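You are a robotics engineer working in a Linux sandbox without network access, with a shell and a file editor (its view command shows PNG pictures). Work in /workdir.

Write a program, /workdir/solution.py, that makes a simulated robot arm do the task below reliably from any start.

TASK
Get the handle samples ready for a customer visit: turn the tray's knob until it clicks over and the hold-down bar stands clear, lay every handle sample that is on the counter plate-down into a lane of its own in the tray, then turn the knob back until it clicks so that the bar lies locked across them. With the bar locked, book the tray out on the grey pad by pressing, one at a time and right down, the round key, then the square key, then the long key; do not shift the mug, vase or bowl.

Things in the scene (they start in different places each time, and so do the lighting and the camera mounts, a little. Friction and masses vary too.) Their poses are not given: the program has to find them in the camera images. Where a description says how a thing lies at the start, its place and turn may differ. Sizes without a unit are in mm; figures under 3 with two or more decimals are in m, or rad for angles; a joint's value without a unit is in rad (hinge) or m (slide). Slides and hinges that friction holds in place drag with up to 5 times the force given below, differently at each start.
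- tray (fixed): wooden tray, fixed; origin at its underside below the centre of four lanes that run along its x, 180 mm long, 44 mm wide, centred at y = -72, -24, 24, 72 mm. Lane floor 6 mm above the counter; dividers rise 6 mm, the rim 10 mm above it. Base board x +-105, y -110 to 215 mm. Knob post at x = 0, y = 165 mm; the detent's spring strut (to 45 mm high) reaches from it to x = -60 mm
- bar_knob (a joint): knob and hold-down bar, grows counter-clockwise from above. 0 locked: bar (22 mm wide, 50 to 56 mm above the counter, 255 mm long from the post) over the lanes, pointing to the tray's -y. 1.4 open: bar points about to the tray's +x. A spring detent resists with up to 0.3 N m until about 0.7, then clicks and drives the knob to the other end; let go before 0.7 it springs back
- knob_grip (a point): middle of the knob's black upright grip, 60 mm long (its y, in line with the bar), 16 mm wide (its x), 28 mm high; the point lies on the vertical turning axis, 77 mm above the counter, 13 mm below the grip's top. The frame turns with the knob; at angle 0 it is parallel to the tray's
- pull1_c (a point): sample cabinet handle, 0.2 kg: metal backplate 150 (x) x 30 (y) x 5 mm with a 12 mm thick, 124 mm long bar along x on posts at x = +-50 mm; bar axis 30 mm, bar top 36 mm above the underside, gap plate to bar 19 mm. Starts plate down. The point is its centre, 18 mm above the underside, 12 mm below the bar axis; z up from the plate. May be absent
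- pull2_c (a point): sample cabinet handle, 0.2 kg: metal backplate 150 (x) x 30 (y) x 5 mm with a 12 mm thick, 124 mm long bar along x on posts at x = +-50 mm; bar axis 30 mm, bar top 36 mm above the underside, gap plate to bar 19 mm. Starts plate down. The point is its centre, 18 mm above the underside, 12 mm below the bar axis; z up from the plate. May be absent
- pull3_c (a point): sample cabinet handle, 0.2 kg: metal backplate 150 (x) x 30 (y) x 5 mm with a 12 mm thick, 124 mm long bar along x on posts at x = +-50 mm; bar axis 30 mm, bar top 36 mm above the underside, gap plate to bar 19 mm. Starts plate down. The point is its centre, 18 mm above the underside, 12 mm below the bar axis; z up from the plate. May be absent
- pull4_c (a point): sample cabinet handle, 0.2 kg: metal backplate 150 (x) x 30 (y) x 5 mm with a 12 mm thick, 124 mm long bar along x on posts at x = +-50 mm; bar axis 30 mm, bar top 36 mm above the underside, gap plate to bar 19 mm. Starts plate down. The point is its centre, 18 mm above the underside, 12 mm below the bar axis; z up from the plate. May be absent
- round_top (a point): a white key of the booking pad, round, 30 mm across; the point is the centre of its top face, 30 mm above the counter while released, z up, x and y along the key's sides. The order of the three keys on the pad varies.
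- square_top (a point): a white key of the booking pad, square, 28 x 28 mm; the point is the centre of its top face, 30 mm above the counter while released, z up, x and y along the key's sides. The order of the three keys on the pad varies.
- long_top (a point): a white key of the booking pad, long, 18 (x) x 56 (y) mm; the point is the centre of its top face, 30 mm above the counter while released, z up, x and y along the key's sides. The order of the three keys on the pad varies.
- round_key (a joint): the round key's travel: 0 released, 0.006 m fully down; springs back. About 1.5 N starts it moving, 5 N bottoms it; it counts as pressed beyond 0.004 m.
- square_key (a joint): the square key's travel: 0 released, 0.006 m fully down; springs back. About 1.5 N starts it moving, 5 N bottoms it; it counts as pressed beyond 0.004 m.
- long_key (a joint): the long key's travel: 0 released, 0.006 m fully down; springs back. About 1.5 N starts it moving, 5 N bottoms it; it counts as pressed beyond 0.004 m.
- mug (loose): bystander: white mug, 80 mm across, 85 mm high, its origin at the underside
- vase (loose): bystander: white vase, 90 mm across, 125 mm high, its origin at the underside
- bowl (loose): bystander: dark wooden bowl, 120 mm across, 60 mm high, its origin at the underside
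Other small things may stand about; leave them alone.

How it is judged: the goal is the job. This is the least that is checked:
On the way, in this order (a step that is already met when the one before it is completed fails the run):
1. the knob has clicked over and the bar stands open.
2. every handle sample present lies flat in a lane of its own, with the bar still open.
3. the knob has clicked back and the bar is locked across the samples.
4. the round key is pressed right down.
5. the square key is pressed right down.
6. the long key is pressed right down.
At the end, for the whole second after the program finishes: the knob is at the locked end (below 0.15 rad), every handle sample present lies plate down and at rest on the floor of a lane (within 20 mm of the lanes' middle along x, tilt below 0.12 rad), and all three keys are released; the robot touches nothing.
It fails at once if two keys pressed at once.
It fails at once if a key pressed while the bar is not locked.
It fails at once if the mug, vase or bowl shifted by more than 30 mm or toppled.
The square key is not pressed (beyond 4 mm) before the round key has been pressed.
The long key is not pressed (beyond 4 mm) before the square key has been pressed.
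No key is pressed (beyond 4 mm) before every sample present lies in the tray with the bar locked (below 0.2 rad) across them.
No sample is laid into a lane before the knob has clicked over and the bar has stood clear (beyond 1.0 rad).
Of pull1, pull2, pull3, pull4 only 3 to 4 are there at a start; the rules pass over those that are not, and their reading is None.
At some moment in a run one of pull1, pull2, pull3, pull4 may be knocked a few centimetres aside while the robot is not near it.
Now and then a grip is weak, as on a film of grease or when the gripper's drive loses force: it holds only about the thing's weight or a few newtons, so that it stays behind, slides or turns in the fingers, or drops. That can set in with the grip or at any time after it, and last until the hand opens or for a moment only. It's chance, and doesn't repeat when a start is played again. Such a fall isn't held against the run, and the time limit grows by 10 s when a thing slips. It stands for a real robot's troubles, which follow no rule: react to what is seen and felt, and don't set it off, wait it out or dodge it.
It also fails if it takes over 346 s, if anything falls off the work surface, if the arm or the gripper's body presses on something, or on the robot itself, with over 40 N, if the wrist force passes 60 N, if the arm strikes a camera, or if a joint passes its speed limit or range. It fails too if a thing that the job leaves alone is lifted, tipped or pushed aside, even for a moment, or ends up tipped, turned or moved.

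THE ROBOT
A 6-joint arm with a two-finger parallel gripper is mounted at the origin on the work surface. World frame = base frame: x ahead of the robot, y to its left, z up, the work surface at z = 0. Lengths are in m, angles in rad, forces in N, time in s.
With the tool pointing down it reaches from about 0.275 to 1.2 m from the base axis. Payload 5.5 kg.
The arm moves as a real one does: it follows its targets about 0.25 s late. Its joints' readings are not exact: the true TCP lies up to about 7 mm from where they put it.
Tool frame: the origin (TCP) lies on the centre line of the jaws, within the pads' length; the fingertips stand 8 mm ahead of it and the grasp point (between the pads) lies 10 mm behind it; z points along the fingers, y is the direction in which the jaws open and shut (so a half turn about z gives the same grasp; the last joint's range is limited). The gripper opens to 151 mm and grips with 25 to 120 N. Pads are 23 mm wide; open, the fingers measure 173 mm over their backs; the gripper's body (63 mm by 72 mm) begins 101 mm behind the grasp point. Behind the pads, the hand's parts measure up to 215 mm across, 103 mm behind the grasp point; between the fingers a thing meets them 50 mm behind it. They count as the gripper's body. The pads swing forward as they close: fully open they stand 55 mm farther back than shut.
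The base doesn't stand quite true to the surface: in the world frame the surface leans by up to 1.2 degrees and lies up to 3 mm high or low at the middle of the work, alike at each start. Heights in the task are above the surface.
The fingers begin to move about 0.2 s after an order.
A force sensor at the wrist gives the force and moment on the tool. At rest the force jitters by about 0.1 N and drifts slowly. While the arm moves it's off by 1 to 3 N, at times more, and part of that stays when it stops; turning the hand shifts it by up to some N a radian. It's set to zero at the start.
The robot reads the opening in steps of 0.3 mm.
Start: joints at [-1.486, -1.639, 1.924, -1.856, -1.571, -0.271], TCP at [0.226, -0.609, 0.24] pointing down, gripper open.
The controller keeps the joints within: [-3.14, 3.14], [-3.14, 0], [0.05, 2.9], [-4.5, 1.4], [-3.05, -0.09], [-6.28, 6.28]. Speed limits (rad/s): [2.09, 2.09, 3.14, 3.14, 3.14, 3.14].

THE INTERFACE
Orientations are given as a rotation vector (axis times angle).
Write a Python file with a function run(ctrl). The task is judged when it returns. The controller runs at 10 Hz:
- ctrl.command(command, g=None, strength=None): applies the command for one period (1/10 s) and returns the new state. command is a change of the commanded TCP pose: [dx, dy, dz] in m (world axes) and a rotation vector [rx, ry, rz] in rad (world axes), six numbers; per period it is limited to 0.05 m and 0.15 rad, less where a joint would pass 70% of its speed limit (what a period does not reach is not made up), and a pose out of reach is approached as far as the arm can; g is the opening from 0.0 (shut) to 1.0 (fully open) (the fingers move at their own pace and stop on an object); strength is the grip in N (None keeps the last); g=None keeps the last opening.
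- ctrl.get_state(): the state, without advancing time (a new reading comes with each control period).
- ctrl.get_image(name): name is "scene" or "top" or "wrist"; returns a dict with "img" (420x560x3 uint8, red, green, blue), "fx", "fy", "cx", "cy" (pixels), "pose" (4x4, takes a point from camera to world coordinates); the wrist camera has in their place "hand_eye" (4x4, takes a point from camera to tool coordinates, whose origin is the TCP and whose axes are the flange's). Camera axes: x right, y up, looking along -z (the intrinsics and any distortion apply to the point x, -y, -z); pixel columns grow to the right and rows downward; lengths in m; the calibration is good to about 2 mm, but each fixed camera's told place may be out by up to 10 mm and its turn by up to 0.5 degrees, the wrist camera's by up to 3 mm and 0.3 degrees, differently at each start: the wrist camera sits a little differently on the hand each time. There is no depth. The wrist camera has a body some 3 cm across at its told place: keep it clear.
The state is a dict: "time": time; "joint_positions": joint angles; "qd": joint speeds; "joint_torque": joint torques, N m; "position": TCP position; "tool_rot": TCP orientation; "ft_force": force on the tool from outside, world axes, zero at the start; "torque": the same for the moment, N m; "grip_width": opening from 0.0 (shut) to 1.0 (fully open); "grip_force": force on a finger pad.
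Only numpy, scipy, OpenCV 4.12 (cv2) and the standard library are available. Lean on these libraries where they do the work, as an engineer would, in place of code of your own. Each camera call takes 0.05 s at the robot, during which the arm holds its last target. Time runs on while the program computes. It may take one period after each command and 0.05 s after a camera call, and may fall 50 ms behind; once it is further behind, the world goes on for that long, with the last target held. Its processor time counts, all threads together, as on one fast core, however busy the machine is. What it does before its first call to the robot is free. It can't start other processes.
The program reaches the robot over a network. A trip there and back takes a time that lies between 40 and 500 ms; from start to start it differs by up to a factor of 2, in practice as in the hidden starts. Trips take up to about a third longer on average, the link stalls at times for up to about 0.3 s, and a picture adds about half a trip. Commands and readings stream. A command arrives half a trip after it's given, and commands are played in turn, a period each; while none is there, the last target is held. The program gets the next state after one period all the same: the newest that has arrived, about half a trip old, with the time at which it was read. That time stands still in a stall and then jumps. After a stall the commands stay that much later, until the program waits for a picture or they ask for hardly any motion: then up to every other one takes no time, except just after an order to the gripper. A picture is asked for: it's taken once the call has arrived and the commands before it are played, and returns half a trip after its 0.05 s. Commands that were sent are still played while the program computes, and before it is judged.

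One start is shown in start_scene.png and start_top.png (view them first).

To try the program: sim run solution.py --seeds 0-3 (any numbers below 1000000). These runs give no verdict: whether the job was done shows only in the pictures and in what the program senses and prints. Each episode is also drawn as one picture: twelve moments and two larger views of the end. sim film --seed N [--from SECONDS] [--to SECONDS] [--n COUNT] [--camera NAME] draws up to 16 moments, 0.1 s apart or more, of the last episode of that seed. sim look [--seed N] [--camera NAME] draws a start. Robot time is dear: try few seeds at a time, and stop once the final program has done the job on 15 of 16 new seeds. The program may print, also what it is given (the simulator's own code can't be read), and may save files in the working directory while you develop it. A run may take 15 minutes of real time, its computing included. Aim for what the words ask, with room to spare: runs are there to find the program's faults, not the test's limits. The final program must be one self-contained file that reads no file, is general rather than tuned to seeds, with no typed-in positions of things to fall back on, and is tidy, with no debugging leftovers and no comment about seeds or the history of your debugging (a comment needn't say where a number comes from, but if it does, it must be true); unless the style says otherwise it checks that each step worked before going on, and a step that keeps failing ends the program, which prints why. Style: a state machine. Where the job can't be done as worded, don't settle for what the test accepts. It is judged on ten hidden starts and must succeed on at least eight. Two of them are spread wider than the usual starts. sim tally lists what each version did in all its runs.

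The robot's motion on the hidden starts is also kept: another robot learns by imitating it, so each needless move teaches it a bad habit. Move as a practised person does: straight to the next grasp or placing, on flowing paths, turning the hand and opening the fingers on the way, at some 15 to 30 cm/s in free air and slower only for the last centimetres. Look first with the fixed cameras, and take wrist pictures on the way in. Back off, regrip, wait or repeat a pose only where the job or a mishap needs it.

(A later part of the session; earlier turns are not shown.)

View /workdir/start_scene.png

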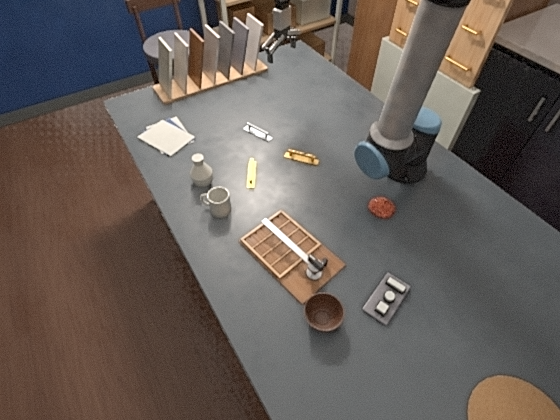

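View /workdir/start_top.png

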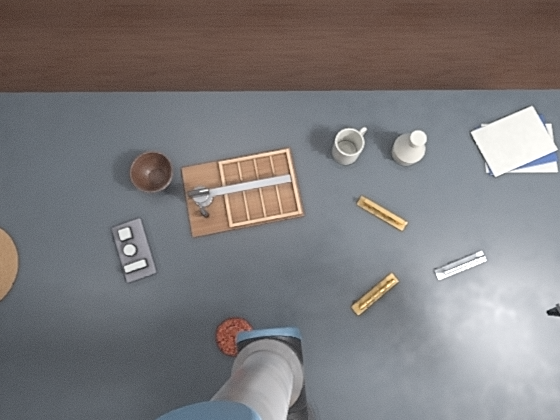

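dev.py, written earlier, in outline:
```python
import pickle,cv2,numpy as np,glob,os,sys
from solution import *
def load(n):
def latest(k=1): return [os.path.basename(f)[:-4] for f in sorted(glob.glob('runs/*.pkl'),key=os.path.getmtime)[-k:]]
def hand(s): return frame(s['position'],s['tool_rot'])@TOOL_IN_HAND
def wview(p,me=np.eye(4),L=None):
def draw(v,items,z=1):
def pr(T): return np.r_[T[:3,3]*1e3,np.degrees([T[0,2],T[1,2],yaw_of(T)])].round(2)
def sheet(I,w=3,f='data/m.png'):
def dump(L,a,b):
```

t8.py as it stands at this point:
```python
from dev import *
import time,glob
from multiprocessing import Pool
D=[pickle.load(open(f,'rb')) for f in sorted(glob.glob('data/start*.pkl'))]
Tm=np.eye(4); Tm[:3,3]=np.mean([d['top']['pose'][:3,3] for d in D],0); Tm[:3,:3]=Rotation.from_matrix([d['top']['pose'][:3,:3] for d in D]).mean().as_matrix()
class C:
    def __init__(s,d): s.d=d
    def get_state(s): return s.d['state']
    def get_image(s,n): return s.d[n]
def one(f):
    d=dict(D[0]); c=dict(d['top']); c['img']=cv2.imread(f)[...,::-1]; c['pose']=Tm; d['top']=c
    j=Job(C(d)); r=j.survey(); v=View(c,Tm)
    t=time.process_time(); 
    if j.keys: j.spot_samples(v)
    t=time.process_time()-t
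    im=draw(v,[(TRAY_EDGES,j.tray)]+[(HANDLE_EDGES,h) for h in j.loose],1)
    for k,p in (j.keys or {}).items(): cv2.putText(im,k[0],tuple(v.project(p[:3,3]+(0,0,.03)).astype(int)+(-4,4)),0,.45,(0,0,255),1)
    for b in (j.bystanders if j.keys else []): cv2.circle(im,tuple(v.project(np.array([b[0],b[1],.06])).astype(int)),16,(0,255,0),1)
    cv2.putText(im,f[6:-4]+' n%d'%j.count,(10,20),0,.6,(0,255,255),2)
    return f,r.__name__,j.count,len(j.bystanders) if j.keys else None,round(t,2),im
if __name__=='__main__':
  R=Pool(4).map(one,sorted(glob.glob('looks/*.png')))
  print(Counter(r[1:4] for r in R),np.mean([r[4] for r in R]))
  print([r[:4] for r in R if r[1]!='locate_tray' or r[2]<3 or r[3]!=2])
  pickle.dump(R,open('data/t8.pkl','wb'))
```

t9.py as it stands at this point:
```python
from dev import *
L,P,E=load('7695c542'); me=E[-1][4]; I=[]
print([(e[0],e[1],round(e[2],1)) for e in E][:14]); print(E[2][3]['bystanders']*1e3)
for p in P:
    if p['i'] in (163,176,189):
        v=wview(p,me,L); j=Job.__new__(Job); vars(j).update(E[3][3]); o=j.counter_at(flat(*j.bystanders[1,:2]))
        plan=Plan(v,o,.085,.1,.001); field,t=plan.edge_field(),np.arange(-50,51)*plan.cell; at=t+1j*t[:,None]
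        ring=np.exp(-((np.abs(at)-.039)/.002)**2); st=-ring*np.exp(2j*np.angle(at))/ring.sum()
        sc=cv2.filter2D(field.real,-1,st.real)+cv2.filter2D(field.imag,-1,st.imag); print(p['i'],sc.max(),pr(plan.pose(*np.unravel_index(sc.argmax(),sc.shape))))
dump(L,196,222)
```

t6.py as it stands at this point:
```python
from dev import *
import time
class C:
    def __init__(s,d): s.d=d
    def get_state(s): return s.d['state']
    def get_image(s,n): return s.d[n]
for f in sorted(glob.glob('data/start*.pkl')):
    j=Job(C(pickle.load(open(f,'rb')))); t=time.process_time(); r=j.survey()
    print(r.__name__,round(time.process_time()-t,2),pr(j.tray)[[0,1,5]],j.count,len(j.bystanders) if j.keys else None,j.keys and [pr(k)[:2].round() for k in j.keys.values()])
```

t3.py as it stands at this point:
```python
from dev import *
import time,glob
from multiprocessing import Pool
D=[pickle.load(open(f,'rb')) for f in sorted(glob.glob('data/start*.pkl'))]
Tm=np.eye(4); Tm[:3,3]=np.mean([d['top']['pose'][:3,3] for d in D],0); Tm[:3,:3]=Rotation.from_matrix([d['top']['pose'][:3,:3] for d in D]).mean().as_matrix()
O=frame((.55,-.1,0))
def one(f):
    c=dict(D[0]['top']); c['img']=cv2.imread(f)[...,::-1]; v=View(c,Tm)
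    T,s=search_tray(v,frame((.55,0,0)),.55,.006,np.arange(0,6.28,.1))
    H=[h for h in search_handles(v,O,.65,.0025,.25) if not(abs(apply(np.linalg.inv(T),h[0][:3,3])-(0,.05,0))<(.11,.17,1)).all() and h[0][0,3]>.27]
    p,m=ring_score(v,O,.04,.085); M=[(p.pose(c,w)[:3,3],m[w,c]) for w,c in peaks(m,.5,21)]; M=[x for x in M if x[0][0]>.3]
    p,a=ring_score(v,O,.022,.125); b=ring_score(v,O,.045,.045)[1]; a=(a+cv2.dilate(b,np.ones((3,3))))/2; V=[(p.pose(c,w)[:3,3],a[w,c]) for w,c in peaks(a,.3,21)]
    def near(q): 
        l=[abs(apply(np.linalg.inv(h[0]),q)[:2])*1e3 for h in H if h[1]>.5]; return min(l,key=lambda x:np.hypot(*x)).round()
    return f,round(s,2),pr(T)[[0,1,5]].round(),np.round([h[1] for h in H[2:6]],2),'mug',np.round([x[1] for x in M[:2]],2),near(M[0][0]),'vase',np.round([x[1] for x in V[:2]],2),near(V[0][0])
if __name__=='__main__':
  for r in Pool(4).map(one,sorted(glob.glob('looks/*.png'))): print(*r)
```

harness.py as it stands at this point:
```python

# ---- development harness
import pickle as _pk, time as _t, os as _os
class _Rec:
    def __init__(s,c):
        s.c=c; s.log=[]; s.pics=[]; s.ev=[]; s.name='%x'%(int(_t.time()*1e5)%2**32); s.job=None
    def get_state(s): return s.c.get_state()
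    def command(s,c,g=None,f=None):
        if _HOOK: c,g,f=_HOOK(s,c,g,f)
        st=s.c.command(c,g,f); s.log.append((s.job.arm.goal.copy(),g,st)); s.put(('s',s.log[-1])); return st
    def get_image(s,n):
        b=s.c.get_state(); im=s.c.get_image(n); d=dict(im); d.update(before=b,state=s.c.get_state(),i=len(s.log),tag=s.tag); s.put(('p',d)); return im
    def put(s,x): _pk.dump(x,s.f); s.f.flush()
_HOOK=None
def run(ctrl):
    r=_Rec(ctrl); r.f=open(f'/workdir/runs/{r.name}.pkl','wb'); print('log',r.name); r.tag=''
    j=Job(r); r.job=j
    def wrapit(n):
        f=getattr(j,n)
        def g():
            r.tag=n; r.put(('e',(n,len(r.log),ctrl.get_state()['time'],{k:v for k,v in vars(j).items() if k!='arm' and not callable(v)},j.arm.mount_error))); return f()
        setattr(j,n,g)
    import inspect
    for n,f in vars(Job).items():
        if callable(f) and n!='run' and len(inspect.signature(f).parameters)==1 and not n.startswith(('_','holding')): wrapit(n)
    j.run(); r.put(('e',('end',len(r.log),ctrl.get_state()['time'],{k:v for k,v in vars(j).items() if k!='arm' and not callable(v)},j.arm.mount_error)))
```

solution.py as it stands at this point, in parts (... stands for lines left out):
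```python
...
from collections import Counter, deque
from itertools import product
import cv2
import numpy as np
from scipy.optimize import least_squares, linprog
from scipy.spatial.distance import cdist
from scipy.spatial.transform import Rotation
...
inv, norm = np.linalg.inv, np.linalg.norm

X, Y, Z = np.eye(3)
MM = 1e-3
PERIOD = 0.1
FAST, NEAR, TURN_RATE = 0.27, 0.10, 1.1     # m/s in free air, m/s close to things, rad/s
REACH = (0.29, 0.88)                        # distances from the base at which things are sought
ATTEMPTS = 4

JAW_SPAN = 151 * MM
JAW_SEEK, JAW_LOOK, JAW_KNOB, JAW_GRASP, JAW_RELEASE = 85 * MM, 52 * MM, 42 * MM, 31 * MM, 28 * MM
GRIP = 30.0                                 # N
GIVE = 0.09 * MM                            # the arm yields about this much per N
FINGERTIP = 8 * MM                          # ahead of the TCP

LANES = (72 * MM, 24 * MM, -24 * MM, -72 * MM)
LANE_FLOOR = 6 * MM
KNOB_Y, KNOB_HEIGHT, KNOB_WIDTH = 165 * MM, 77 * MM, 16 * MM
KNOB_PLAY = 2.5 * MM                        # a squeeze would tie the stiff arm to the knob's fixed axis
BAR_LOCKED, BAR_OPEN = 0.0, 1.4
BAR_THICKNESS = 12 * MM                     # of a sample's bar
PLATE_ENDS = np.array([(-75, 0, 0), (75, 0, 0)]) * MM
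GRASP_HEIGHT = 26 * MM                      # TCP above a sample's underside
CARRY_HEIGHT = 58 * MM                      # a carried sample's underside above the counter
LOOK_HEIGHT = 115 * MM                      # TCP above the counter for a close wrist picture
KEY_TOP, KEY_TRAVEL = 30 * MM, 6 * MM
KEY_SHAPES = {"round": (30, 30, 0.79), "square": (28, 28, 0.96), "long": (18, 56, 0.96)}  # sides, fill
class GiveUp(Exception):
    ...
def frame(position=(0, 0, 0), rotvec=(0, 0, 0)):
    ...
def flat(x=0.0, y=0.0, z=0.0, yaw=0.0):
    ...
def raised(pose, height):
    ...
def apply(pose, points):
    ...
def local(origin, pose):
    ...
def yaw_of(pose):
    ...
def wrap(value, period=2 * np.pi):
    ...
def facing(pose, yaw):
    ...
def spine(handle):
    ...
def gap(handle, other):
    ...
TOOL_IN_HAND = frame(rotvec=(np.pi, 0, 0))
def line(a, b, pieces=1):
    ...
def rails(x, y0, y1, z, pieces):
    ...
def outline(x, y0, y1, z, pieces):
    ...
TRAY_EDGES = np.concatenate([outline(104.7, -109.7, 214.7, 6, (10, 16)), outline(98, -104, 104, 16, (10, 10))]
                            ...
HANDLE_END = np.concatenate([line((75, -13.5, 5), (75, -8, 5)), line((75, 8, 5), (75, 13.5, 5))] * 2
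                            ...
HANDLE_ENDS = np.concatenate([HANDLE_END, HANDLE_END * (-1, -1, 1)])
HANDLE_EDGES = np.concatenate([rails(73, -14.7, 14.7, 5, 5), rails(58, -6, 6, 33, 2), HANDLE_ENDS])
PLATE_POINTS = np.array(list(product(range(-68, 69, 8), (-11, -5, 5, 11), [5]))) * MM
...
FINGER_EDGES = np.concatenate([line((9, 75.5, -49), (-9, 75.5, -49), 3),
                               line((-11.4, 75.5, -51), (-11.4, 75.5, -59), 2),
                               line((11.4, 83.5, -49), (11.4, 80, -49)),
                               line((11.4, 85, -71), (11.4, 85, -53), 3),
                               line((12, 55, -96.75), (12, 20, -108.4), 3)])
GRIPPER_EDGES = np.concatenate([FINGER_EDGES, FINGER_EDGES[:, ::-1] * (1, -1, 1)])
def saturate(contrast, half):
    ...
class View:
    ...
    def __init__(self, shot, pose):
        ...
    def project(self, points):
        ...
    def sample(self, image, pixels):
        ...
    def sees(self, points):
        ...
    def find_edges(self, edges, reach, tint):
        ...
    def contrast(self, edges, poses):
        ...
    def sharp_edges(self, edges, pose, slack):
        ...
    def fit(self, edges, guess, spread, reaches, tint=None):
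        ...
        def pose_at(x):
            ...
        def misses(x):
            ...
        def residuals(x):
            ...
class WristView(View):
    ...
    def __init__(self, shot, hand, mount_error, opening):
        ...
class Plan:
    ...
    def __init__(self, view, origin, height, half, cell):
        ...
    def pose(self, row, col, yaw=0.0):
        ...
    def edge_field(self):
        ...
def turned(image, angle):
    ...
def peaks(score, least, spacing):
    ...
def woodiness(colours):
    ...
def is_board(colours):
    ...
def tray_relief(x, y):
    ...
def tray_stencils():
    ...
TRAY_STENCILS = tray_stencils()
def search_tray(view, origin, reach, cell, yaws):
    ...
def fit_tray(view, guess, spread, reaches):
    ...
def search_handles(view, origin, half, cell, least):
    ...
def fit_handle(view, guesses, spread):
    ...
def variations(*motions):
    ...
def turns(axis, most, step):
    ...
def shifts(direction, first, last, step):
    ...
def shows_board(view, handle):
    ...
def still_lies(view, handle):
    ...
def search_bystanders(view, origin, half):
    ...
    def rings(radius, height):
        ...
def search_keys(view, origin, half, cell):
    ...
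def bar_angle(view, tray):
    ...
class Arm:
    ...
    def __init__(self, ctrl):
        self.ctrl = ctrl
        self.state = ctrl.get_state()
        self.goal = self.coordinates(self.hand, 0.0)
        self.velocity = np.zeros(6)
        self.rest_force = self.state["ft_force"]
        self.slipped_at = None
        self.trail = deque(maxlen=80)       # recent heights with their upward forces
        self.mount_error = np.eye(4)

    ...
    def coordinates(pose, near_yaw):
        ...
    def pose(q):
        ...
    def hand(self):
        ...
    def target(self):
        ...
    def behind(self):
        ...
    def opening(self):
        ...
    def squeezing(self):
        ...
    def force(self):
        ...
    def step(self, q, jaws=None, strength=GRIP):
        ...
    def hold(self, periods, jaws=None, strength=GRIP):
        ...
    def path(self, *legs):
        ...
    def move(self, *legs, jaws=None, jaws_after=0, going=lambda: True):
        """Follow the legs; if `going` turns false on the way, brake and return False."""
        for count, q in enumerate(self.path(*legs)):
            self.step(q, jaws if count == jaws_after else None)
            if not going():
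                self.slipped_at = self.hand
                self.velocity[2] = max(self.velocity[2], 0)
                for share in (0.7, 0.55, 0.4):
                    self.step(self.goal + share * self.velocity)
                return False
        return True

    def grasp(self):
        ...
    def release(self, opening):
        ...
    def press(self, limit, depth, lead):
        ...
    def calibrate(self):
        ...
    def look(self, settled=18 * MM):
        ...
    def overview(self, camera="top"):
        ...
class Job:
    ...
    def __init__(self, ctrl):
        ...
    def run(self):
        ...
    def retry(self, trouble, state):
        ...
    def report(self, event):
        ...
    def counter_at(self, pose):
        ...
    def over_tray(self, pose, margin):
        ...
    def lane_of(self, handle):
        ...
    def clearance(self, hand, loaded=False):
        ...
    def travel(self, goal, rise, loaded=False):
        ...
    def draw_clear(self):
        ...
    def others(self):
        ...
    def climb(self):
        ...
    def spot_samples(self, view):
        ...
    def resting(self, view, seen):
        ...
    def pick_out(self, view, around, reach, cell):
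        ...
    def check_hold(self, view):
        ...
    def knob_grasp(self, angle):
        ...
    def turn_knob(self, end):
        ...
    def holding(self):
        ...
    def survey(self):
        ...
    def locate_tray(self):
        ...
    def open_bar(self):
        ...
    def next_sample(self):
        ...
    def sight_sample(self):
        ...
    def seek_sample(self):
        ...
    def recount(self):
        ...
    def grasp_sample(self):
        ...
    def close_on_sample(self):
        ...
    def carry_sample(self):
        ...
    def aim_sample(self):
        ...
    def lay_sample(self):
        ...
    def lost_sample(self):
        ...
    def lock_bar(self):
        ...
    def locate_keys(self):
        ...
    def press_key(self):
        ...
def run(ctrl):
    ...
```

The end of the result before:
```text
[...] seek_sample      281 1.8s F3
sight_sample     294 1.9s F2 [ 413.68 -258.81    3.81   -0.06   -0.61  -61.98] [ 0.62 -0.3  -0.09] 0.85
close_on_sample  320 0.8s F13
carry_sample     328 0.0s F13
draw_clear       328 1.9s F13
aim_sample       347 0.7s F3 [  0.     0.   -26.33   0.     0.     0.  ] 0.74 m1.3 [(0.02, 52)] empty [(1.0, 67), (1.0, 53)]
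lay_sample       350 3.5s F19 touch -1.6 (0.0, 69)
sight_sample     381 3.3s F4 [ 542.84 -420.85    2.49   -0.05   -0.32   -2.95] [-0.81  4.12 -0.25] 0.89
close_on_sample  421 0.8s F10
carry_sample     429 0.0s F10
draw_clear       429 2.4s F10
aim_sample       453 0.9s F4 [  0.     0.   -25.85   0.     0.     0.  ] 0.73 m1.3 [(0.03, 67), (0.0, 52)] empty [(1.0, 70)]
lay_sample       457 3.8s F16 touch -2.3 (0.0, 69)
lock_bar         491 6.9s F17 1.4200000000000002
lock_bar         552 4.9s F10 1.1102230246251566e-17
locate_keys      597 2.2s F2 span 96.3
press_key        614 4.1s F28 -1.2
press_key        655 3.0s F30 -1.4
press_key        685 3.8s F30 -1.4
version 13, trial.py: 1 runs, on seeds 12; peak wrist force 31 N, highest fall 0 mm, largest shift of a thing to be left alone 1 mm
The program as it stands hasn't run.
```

```bash
cd /workdir && python - <<'E'
from dev import *
L,P,E=load('78035455'); print((TOOL_IN_HAND@P[1]['hand_eye'])[:3,3]*1e3)
G=np.array([l[0] for l in L]); 
E
awk 'length>120{print FILENAME": "FNR": "length}' solution.py; python -m pyflakes solution.py 2>&1 | head; python - <<'E'
import re,collections
s=open('/workdir/solution.py').read()
c=collections.Counter(re.findall(r'[A-Za-z_][A-Za-z_0-9]*',s))
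names=set(re.findall(r'def (\w+)',s))|set(re.findall(r'\b[A-Z][A-Z_]+\b',s))|set(re.findall(r'self\.(\w+)',s))
print([n for n in names if c[n]<2])
E
sed -n '/^class Job/,$p' solution.py
```

```text
[ 99.42 -17.37 216.06]
solution.py: 788: 121
['INTER_AREA', 'RETR_LIST', 'INTER_LINEAR', 'CHAIN_APPROX_NONE', 'BORDER_CONSTANT']
class Job:
    """Each state is a method that does one step, checks it and returns the next state."""

    def __init__(self, ctrl):
        self.arm = Arm(ctrl)
        self.failures = Counter()
        self.tray = None            # pose of the tray, whose z = 0 is the counter
        self.bar = BAR_LOCKED       # the knob's angle as last seen
        self.loose = []             # poses of the samples still to be laid in
        self.count = 0              # how many samples there are
        self.laid = {}              # lane -> pose of the sample in it
        self.sample = None          # pose of the sample being fetched
        self.disturbed = False      # whether it has been dropped or badly laid
        self.lane = None            # the lane it is meant for
        self.held = None            # its pose in the hand
        self.margin = None          # how far above the lane's floor the slow touch-down starts
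        self.bystanders = None
        self.keys = None            # name -> the counter point under that key
        self.to_press = list(KEY_SHAPES)
        self.key_error = None       # how much higher than expected the last key bottomed

    def run(self):
        state = self.survey
        try:
            while state:
                state = state()
            print("The samples are locked in the tray and it is booked out.")
        except GiveUp as reason:
            print(f"Stopped: {reason}.")
        self.arm.move((raised(self.arm.target, 60 * MM), FAST / 2))
        self.arm.hold(3)

    def retry(self, trouble, state):
        """Go on with `state`, unless this trouble keeps coming up at the same stage of the job."""
        self.failures[trouble, len(self.laid)] += 1
        if self.failures[trouble, len(self.laid)] >= ATTEMPTS:
            raise GiveUp(f"{trouble}, {ATTEMPTS} times")
        self.report(trouble)
        return state

    def report(self, event):
        print(f"{self.arm.state['time']:.1f} s: {event}")

    # Helpers

    def counter_at(self, pose):
        """The counter under `pose`, heading the same way."""
        relative = inv(self.tray) @ pose
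        return self.tray @ flat(*relative[:2, 3], 0, yaw_of(relative))

    def over_tray(self, pose, margin):
        return np.all(np.abs(local(self.tray, pose)[:2] - (0, 52 * MM)) < np.array([105, 163]) * MM + margin)

    def lane_of(self, handle):
        """The lane on whose floor a sample lies, or None."""
        ends = apply(inv(self.tray) @ handle, PLATE_ENDS)
        level = norm(np.cross(handle[:3, 2], self.tray[:3, 2])) < 0.05
        for lane in LANES:
            if level and np.all(np.abs(ends - (0, lane, LANE_FLOOR)) < np.array([91, 9, 6]) * MM):
                return lane
        return None

    def clearance(self, hand, loaded=False):
        """Least distance from the hand, and the sample in it, to a bystander, the knob or its bar."""
        links = [(x, y, 26) for x in (-15, 15) for y in (-50, -25, 0, 25, 50)]
        fingers = list(product((-12, 12), (-28, 0, 28), [-8]))
        plate = list(product(range(-75, 76, 30), (-15, 15), [-26])) if loaded else []
        points = apply(hand, np.array(links + fingers + plate) * MM)
        bar = apply(self.tray @ flat(y=KNOB_Y, yaw=self.bar), np.linspace((0, 0, 0), (0, -0.25, 0), 11))
        sizes = np.array([(31, 90)] + [(16, 56)] * 10) * MM
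        things = np.vstack([self.bystanders, np.c_[bar[:, :2], sizes]])
        beside = cdist(points[:, :2], things[:, :2]) - things[:, 2]
        above = apply(inv(self.tray), points)[:, 2:] - things[:, 3]
        return np.maximum(beside, above).min()

    def travel(self, goal, rise, loaded=False):
        """Legs straight up by `rise` and across to `goal`, over anything tall in the way."""
        start = self.arm.target
        if norm(start[:2, 3] - goal[:2, 3]) < 20 * MM:
            return [(goal, FAST * 0.7)]
        first = self.arm.coordinates(raised(start, rise), self.arm.goal[3])
        course = [self.arm.pose(q) for q in np.linspace(first, self.arm.coordinates(goal, first[3]), 15)]
        room = min(10 * MM, self.clearance(goal, loaded) - 3 * MM)
        for extra in np.arange(0, 0.12, 0.015):
            if min(self.clearance(raised(pose, extra), loaded) for pose in course) > room:
                break
        legs = [(raised(course[0], extra), FAST / 2)]
        if extra:
            legs.append((raised(course[-2], extra), FAST))
        return legs + [(goal, FAST)]

    def draw_clear(self):
        """Slide the held sample out from under a mug's ear or a vase's belly before it is lifted."""
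        for *centre, radius, _ in self.bystanders:
            away = min(spine(self.sample) - centre, key=norm)
            overlap = radius + 15 * MM - norm(away)
            if overlap > 8 * MM:
                self.arm.move((flat(*away / norm(away) * min(overlap, 15 * MM), 3 * MM) @ self.arm.target, NEAR))

    @property
    def others(self):
        return self.loose + list(self.laid.values())

    @property
    def climb(self):
        """How far the empty hand must rise before it may move sideways."""
        height = local(self.tray, self.arm.target)[2]
        return 42 * MM if height < KNOB_HEIGHT + 10 * MM else 0.0

    def spot_samples(self, view):
        """The samples that the top camera shows on the counter; glare excuses a faint outline."""
        things = [key[:2, 3] for key in self.keys.values()] + list(self.bystanders[:, :2])
        samples = []
        for pose, score, light in search_handles(view, self.counter_at(flat(0.5, -0.05)), 0.65, 2.5 * MM, 0.25):
            if (REACH[0] < norm(pose[:2, 3]) < REACH[1] and not self.over_tray(pose, 5 * MM)
                    and (score > 0.47 or light > 190) and cdist(spine(pose), things).min() > 55 * MM
                    and all(gap(pose, other) > 30 * MM for other in samples)):
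                samples.append(pose)
        return samples[:len(LANES)]

    def resting(self, view, seen):
        """How a sample that appears at `seen` lies on the tray and on other samples.

        It rests on the plane that clears everything under its plate and is lowest at its middle.
        """
        plate = np.array(list(product(np.linspace(-74, 74, 38), np.linspace(-14, 14, 8), [0]))) * MM
        sight = view.pose[:3, 3] - seen[:3, 3]
        height = start = local(self.tray, seen)[2]
        for _ in range(2):
            base = self.counter_at(frame(sight / sight[2] * (height - start)) @ seen)
            points = apply(base, plate)
            ground = tray_relief(*apply(inv(self.tray), points)[:, :2].T / MM) * MM
            for other in self.others:
                on_bar = np.all(np.abs(apply(inv(other), points)[:, :2]) < (62 * MM, 6 * MM), axis=1)
                ground[on_bar] = local(self.tray, other)[2] + 36 * MM
            slope_x, slope_y, height = linprog((0, 0, 1), -(plate + Z), -ground, bounds=(-0.5, 0.5)).x
        return base @ frame((0, 0, height), (slope_y, -slope_x, 0))

    def pick_out(self, view, around, reach, cell):
        """The sample in a wrist picture, within `reach` of `around`, that isn't one of the others."""
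        found = []
        for guess, _, _ in search_handles(view, around, reach + 85 * MM, cell, 0.28)[:8]:
            distance = norm(local(around, guess))
            if distance > reach or any(norm(local(other, guess)[:2]) < min(distance, 25 * MM) for other in self.others):
                continue
            sight, pose = view.pose[:3, 3] - guess[:3, 3], guess
            if self.disturbed or self.over_tray(guess, 0):
                for slack in (18, 2):
                    poses = [self.resting(view, pose @ shift) for shift in shifts(Y, -6, 6, 2) + shifts(X, -4, 4, 8)]
                    guesses = variations(shifts(sight, -4, 4, 2), poses, shifts(X, -slack, slack, 1),
                                         turns(Z, 0.02, 0.02))
                    pose, contrast = fit_handle(view, guesses, (3 * MM, 2 * MM, 2 * MM, 0.01, 0.008, 0.03))
            else:
                guesses = variations(shifts(sight, -14, 8, 2), [guess], shifts(X, -6, 6, 1))
                pose, contrast = fit_handle(view, guesses, (3 * MM, 2 * MM, 5 * MM, 0.002, 0.002, 0.03))
            if not (self.over_tray(pose, 0) and shows_board(view, pose)):
                found.append((pose, contrast))
                if contrast > 0.75:
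                    break
        pose, contrast = max(found, key=lambda fit: fit[1], default=(None, 0))
        return pose if contrast > 0.55 else None

    def check_hold(self, view):
        """The held sample's pose in the hand, and how much room to allow for doubt about it."""
        guesses = variations([view.hand], shifts(Z, -3, 3, 1), shifts(X, -2, 2, 1), [self.held])
        pose, contrast = fit_handle(view, guesses, (3 * MM, MM, 2 * MM, 0.02, 0.001, 0.01))
        sink = self.held[2, 3] - local(view.hand, pose)[2]
        if contrast > 0.5 and abs(sink) < 3.5 * MM:
            return raised(self.held, -sink / 2), 1.3 * MM
        guesses = variations([view.hand], shifts(Z, -14, 4, 2), turns(Y, 0.54, 0.03), shifts(X, -12, 12, 1), [self.held])
        pose, contrast = fit_handle(view, guesses, (3 * MM, MM, 3 * MM, 0.03, 0.03, 0.01))
        return (inv(view.hand) @ pose, 7 * MM) if contrast > 0.5 else (self.held, 30 * MM)

    def knob_grasp(self, angle):
        return self.tray @ flat(0, KNOB_Y, KNOB_HEIGHT, angle - np.pi / 2)

    def turn_knob(self, end):
        """Turn the knob past its click to just short of `end`; True if the bar is then seen there."""
        arm, grasp = self.arm, self.knob_grasp(self.bar)
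        legs = self.travel(raised(grasp, 46 * MM), self.climb)
        arm.move(*legs, (grasp, NEAR), jaws=JAW_KNOB, jaws_after=5)
        arm.hold(4, jaws=KNOB_WIDTH + KNOB_PLAY, strength=2 * GRIP)
        shift = np.zeros(6)         # the hand yields sideways to the knob's axis
        for q in arm.path((self.knob_grasp(end + 0.08 * np.sign(self.bar - end)), NEAR)):
            shift[:2] += (arm.force[:2] - np.clip(arm.force[:2], -3, 3)) * 0.008 * MM
            arm.step(q + shift)
        arm.hold(1)
        angle = bar_angle(arm.release(max(JAW_KNOB, arm.opening + 15 * MM)), self.tray)
        if angle is None or abs(angle - end) > 0.1:
            arm.move((raised(arm.target, 0.1), FAST / 2))
            angle = bar_angle(arm.look(), self.tray)
        if angle is None:
            raise GiveUp("the hold-down bar can't be seen")
        self.bar = end if abs(angle - end) < 0.1 else float(np.clip(angle, BAR_LOCKED, BAR_OPEN))
        return self.bar == end

    def holding(self):
        return self.arm.opening > BAR_THICKNESS / 3

    # States

    def survey(self):
        view, middle = self.arm.overview(), flat(0.55)
        self.arm.calibrate()
        tray = search_tray(view, middle, 0.35, 6 * MM, np.arange(0, 2 * np.pi, 0.1))
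        self.tray, support = fit_tray(view, tray, (0.01, 0.01, 1e-5, 1e-5, 1e-5, 0.05), (4, 3, 2, 2))
        if support < 0.25:
            return self.retry("the tray isn't in the top picture", self.survey)
        self.keys = (search_keys(view, middle, 0.7, 1.5 * MM)
                     or search_keys(self.arm.overview("scene"), middle, 0.7, 1.5 * MM))
        if not self.keys:
            return self.retry("neither fixed camera shows the booking pad", self.survey)
        self.bystanders = search_bystanders(view, middle, 0.65)
        self.loose = self.spot_samples(view)
        self.count = len(self.loose)
        if not self.loose:
            return self.retry("no sample is in the top picture", self.survey)
        return self.locate_tray

    def locate_tray(self):
        self.arm.move((self.tray @ flat(0, KNOB_Y - 50 * MM, 0.16, -np.pi / 2), FAST), jaws=JAW_KNOB)
        view = self.arm.look(5 * MM)
        guess = search_tray(view, self.tray, 32 * MM, 2 * MM, [0.0])
        tray, support = fit_tray(view, guess, (0.01, 0.01, 0.01, 0.015, 0.015, 0.03), (8, 5, 3, 2, 2))
        if support < 0.45:
            self.tray = guess
            return self.retry("the tray doesn't match the wrist picture", self.locate_tray)
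        # The top camera is off by about as much for everything else.
        offset = flat(*(tray[:2, 3] - self.tray[:2, 3]))
        self.tray = tray
        self.loose = [self.counter_at(offset @ pose) for pose in self.loose]
        self.keys = {name: self.counter_at(offset @ pose) for name, pose in self.keys.items()}
        self.bystanders[:, :2] += offset[:2, 3]
        return self.open_bar

    def open_bar(self):
        if not self.turn_knob(BAR_OPEN):
            return self.retry("the bar didn't open", self.open_bar)
        return self.next_sample

    def next_sample(self):
        if not self.loose:
            return self.lock_bar if len(self.laid) >= 3 else self.recount
        self.loose.sort(key=lambda pose: norm(local(self.tray, pose)))
        self.sample, self.disturbed = self.loose.pop(0), False
        return self.sight_sample

    def sight_sample(self):
        spot = facing(self.counter_at(self.sample), yaw_of(self.tray))
        legs = self.travel(spot @ flat(z=LOOK_HEIGHT), self.climb)
        self.arm.move(*legs, jaws=JAW_SEEK if self.disturbed else JAW_LOOK, jaws_after=6)
        view = self.arm.look()
        pose = self.pick_out(view, spot, 80 * MM, 1.5 * MM)
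        if pose is None:
            return self.retry("a sample isn't where it was", self.seek_sample)
        self.sample = facing(pose, yaw_of(spot))
        plain = (view.sees(apply(pose, HANDLE_ENDS.mean(axis=1))).mean() >= 0.8
                 and view.contrast(HANDLE_EDGES, pose[None])[0] > 0.7)
        if not plain and norm(local(spot, pose)[:2]) > 10 * MM:
            return self.retry("a sample has moved out of plain view", self.sight_sample)
        lane = self.lane_of(pose)
        if lane is None:
            return self.grasp_sample
        self.laid[lane] = pose
        return self.next_sample

    def seek_sample(self):
        spot = self.counter_at(self.sample)
        spot = spot @ flat(yaw=self.arm.goal[3] - yaw_of(spot))
        self.arm.move(*self.travel(spot @ flat(20 * MM, 0, 0.24), self.climb), jaws=JAW_SPAN, jaws_after=4)
        pose = self.pick_out(self.arm.look(), spot, 0.18, 2 * MM)
        if pose is not None:
            self.sample = pose
            return self.sight_sample
        if self.disturbed:
            raise GiveUp("a dropped sample can't be found lying plate down")
        return self.next_sample

    def recount(self):
        self.loose = self.spot_samples(self.arm.overview())
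        return self.retry("fewer than three samples were found", self.next_sample)

    def grasp_sample(self):
        offsets = np.array([0, -10, 10, -20, 20, -30, 30]) * MM
        shift = max(offsets, key=lambda x: min(self.clearance(self.sample @ flat(x, 0, GRASP_HEIGHT)), 2 * MM))
        self.held = flat(-shift, 0, -GRASP_HEIGHT)
        grasp = self.sample @ inv(self.held)
        bar = apply(grasp, (0, 0, 4 * MM))[None, :2]
        room = min([cdist(bar, spine(other)).min() for other in self.others], default=1.0)
        jaws = np.clip(2 * (room - 20 * MM), 20 * MM, JAW_GRASP)     # keep the fingers off a neighbour's bar
        self.arm.move((grasp @ flat(z=42 * MM), FAST * 0.7), (grasp, NEAR), jaws=jaws)
        return self.close_on_sample

    def close_on_sample(self):
        self.arm.grasp()
        on_bar, firm = self.holding() and self.arm.opening < BAR_THICKNESS + 4 * MM, self.arm.squeezing
        if on_bar and firm:
            return self.carry_sample
        self.arm.release(max(JAW_GRASP, self.arm.opening + 10 * MM))
        if on_bar:
            return self.retry("the grip is weak", self.close_on_sample)
        self.disturbed = True
        return self.retry("the fingers missed a sample's bar", self.sight_sample)

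    def carry_sample(self):
        arm = self.arm
        self.lane = next(lane for lane in LANES[-self.count:] + LANES if lane not in self.laid)
        over = self.tray @ flat(0, self.lane, CARRY_HEIGHT - 8 * MM) @ inv(self.held)
        self.draw_clear()
        if not arm.move(*self.travel(over, CARRY_HEIGHT, loaded=True), going=self.holding):
            return self.lost_sample
        return self.aim_sample

    def aim_sample(self):
        view = self.arm.look()
        if not self.holding():
            self.arm.slipped_at = self.arm.hand
            return self.lost_sample
        tray, support = fit_tray(view, self.tray, (2 * MM, 2 * MM, 2 * MM, 0.004, 0.004, 0.005), (4, 3, 2))
        if support > 0.4:
            self.tray = tray
        for lane, pose in list(self.laid.items()):
            if not still_lies(view, pose):
                self.report("a sample seems to have moved in its lane")
                self.loose.append(self.laid.pop(lane))
        self.held, self.margin = self.check_hold(view)
        return self.lay_sample

    def lay_sample(self):
        arm, rest = self.arm, self.tray @ flat(0, self.lane, LANE_FLOOR)
        down = rest @ inv(self.held)
        legs = (raised(down, self.margin + 14 * MM), NEAR * 1.5), (raised(down, self.margin), NEAR * 0.6)
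        legs = [leg for leg in legs if leg[0][2, 3] < arm.goal[2]]
        width = arm.opening     # the jaws close a little when the bar slides towards their tips
        if not arm.move(*legs, going=lambda: abs(arm.opening - width) < 0.5 * MM):
            return self.retry("a sample moved in the fingers", self.aim_sample)
        landed = arm.press(1.8, 2 * self.margin + 5 * MM, lambda force: 1.4 * MM)
        on_floor = landed and self.holding() and local(down, arm.hand)[2] < self.margin + 2.2 * MM
        if not shows_board(arm.release(JAW_RELEASE), rest) and on_floor:
            self.laid[self.lane] = rest
            return self.next_sample
        self.sample, self.disturbed = rest, True
        return self.retry("a sample doesn't seem to lie flat in its lane", self.sight_sample)

    def lost_sample(self):
        self.sample, self.disturbed = self.arm.slipped_at @ self.held, True
        self.arm.hold(1, jaws=JAW_LOOK)
        return self.retry("a sample slipped out of the fingers", self.sight_sample)

    def lock_bar(self):
        if not self.turn_knob(BAR_LOCKED):
            return self.retry("the bar didn't lock", self.lock_bar)
        return self.locate_keys

    def locate_keys(self):
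        places = np.array([local(self.tray, key) for key in self.keys.values()])
        row = max((a - b for a, b in product(places, repeat=2)), key=norm)
        pad = facing(self.tray @ flat(*places.mean(axis=0), np.arctan2(row[0], -row[1])), self.arm.goal[3])
        for x, y in np.array([(-20, 0), (-70, 0), (-40, 90), (-40, -90)]) * MM:     # glare moves with the camera
            legs = self.travel(pad @ flat(x, y, LOOK_HEIGHT + 10 * MM), self.climb)
            self.arm.move(*legs, jaws=0.0, jaws_after=6)
            keys = search_keys(self.arm.look(), pad, 0.11, 0.7 * MM)
            if keys:
                self.keys = keys
                return self.press_key
            self.report("the keys don't match the wrist picture")
        raise GiveUp("the wrist camera can't make out the keys from any side")

    def press_key(self):
        arm, name = self.arm, self.to_press[0]
        bottom = self.keys[name] @ flat(z=KEY_TOP - KEY_TRAVEL + FINGERTIP + (self.key_error or 0))
        legs = [(raised(bottom, 22 * MM), FAST * 0.6),
                (raised(bottom, 7 * MM if self.key_error is None else 1.8 * MM), NEAR * 0.6)]
        if self.key_error is not None:
            legs.insert(0, (raised(arm.target, 22 * MM), NEAR))
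        arm.move(*legs)
        # The spring's force tells roughly how much travel is left.
        stopped = arm.press(7.5, 16 * MM, lambda force: np.clip(1.3 * (4.7 - force), 1.1, 3.5) * MM)
        heights, forces = np.transpose(arm.trail)
        on_spring = forces[np.abs(heights - heights[-1] - 1.8 * MM) < 1.2 * MM]
        if not (stopped and len(on_spring) and on_spring.max() > 2):
            arm.move((raised(arm.target, 30 * MM), NEAR))
            self.key_error = None
            return self.retry(f"the {name} key didn't go right down", self.locate_keys)
        self.key_error = local(self.keys[name], arm.hand)[2] - (KEY_TOP - KEY_TRAVEL + FINGERTIP) - GIVE * 5
        self.to_press.pop(0)
        return self.press_key if self.to_press else None


def run(ctrl):
    Job(ctrl).run()
```

```bash
cd /workdir && cat > t9.py <<'E'
from t8 import *
def one(f):
    d=dict(D[0]); c=dict(d['top']); c['img']=cv2.imread(f)[...,::-1]; c['pose']=Tm; d['top']=c
    j=Job(C(d)); j.survey(); v=View(c,Tm)
    H=search_handles(v,j.counter_at(flat(.5,-.05)),.65,.0025,.25)
    sc=[[round(float(s),2) for p,s,l in H if np.allclose(p,q)][0] for q in j.loose]
    im=cv2.resize(Plan(v,j.loose[-1],.005,.1,.002).img[...,::-1].astype('uint8'),(130,130)); cv2.putText(im,'%s %.2f'%(f[6:9],sc[-1]),(2,12),0,.4,(0,255,255),1)
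    return sc,im
if __name__=='__main__':
    R=Pool(4).map(one,sorted(glob.glob('looks/*.png'))); R.sort(key=lambda r:r[0][-1]); print([r[0] for r in R[:6]]); sheet([r[1] for r in R],12)
E
OMP_NUM_THREADS=1 python t9.py
```

View /workdir/data/m.png

```text
[[0.86, 0.85, 0.79, 0.45], [0.88, 0.87, 0.84, 0.63], [0.89, 0.88, 0.81, 0.64], [0.94, 0.76, 0.64], [0.91, 0.81, 0.72, 0.64], [0.88, 0.78, 0.65]]
```

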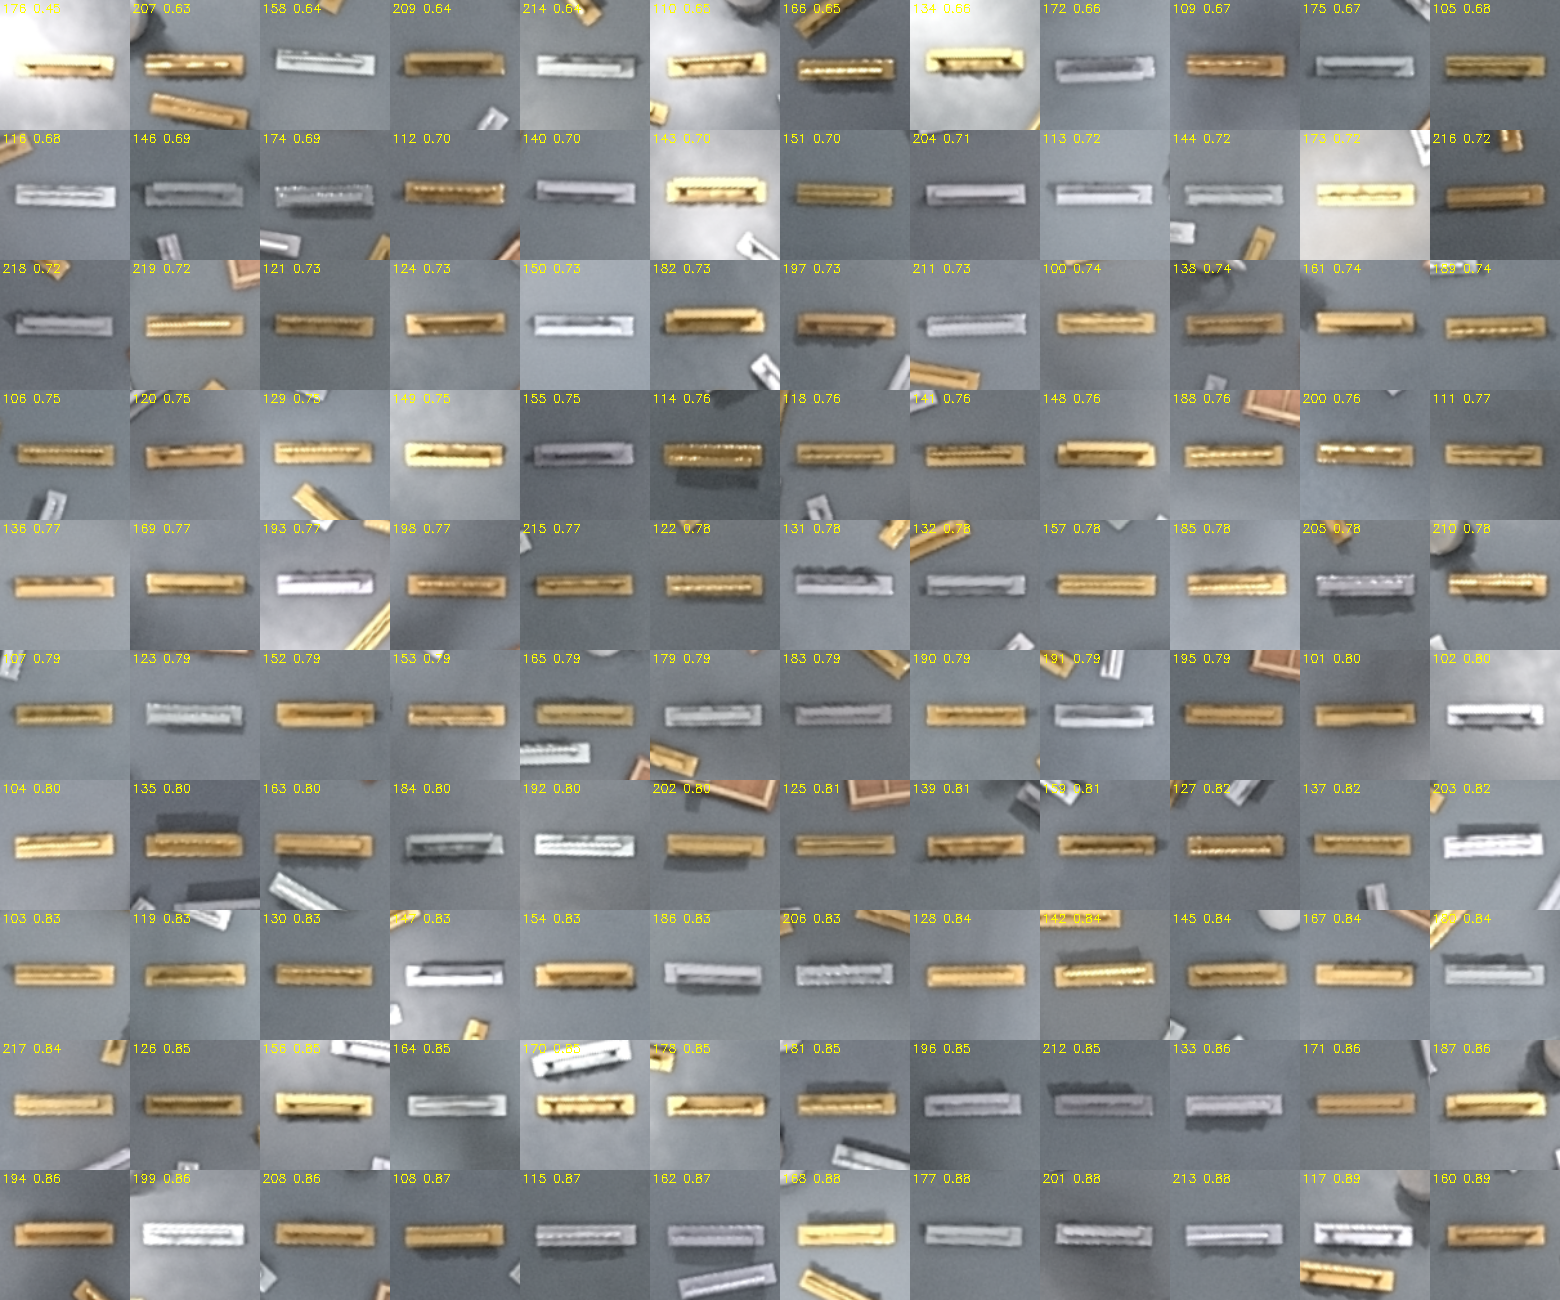

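```bash
cd /workdir && python - <<'E'
s=open('solution.py').read()
def rep(a,b):
    global s
    assert s.count(a)==1,(a,s.count(a)); s=s.replace(a,b)
rep("GRIP = 30.0                                 # N","GRIP = 25.0                                 # N")
rep("ATTEMPTS = 4\n","MIDDLE = 0.55                               # of the workspace, ahead of the base\nFEWEST_SAMPLES = 3\nATTEMPTS = 4\n")
rep("self.counter_at(flat(0.5, -0.05)), 0.65, 2.5 * MM, 0.25)","self.counter_at(flat(MIDDLE)), 0.7, 2.5 * MM, 0.25)")
rep("self.arm.overview(), flat(0.55)","self.arm.overview(), flat(MIDDLE)")
rep("self.count = len(self.loose)\n","self.count = max(len(self.loose), FEWEST_SAMPLES)\n")
rep("len(self.laid) >= 3 else","len(self.laid) >= self.count else")
rep("        self.sample, self.disturbed = self.loose.pop(0), False\n","        self.sample = self.loose.pop(0)\n        self.disturbed = self.over_tray(self.sample, 0)\n")
rep("whether it has been dropped or badly laid","whether it was dropped, badly laid or knocked in its lane")
rep('''        return self.retry("fewer than three samples were found", self.next_sample)''','''        self.count = max(len(self.laid) + len(self.loose), FEWEST_SAMPLES)
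        return self.retry("a sample is unaccounted for", self.next_sample)''')
rep('"a dropped sample can\'t be found lying plate down"','"a dropped or knocked sample can\'t be found lying plate down"')
rep("        self.slipped_at = None\n","        self.braked_at = None               # where the hand was when a move was last cut short\n")
rep("                self.slipped_at = self.hand\n","                self.braked_at = self.hand\n")
rep('''going=self.holding):
            return self.lost_sample
''','''going=self.holding):
            return self.recover(arm.braked_at)
''')
rep('''            self.arm.slipped_at = self.arm.hand
            return self.lost_sample
''','''            return self.recover(self.arm.hand)
''')
rep('''    def lost_sample(self):
        self.sample, self.disturbed = self.arm.slipped_at @ self.held, True
        self.arm.hold(1, jaws=JAW_LOOK)
        return self.retry("a sample slipped out of the fingers", self.sight_sample)

''','')
rep('''        return self.arm.opening > BAR_THICKNESS / 3
''','''        return self.arm.opening > BAR_THICKNESS / 3

    def recover(self, hand):
        """The state to go on with after the sample slipped out at `hand`."""
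        self.sample, self.disturbed = hand @ self.held, True
        self.arm.hold(1, jaws=JAW_LOOK)
        return self.retry("a sample slipped out of the fingers", self.sight_sample)
''')
rep('''        guesses = variations([view.hand], shifts(Z, -14, 4, 2), turns(Y, 0.54, 0.03), shifts(X, -12, 12, 1), [self.held])
''','''        slides = shifts(Z, -14, 4, 2), turns(Y, 0.54, 0.03), shifts(X, -12, 12, 1)
        guesses = variations([view.hand], *slides, [self.held])
''')
rep('''        legs = [(raised(course[0], extra)''','''        legs = [(raised(course[0], extra)''')
open('solution.py','w').write(s)
E
awk 'length>120{print FNR": "length}' solution.py; sed -i "s/not n.startswith(('_','holding'))/not n.startswith(('_','holding','draw_'))/" harness.py
OMP_NUM_THREADS=1 python t8.py | head -1;  OMP_NUM_THREADS=1 python t6.py | cut -c1-50 | awk '{print $1,$2}' | sort | uniq -c | sort -k3 | tail -3
sim run solution.py --seeds 300-303
```

```text
Counter({('locate_tray', 3, 3): 42, ('locate_tray', 4, 3): 34, ('locate_tray', 4, 2): 25, ('locate_tray', 3, 2): 19}) 0.5456666666666666
      2 locate_tray 1.11
      1 locate_tray 1.14
      1 locate_tray 1.15
seed 300: ran (76.69 s, 1.74 s of it while the program computed)
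  peaks (forces smoothed over 0.04 s; joint_speed as a share of its limit): {'wrist_N': 26.8, 'joint_speed': 0.35}
  printed:
    The samples are locked in the tray and it is booked out.
seed 301: ran (79.74 s, 1.75 s of it while the program computed)
  peaks (forces smoothed over 0.04 s; joint_speed as a share of its limit): {'wrist_N': 26.82, 'joint_speed': 0.53}
  printed:
    37.7 s: a sample slipped out of the fingers
    The samples are locked in the tray and it is booked out.
seed 302: ran (76.04 s, 1.83 s of it while the program computed)
  peaks (forces smoothed over 0.04 s; joint_speed as a share of its limit): {'wrist_N': 23.78, 'joint_speed': 0.5}
  printed:
    26.6 s: a sample slipped out of the fingers
    The samples are locked in the tray and it is booked out.
seed 303: ran (71.07 s, 1.39 s of it while the program computed)
  peaks (forces smoothed over 0.04 s; joint_speed as a share of its limit): {'wrist_N': 27.81, 'joint_speed': 0.37}
  printed:
    The samples are locked in the tray and it is booked out.
seed 300 drawn, picture: /workdir/pics/film_52_300.png
seed 301 drawn, picture: /workdir/pics/film_52_301.png
seed 302 drawn, picture: /workdir/pics/film_52_302.png
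seed 303 drawn, picture: /workdir/pics/film_52_303.png
4 run
```

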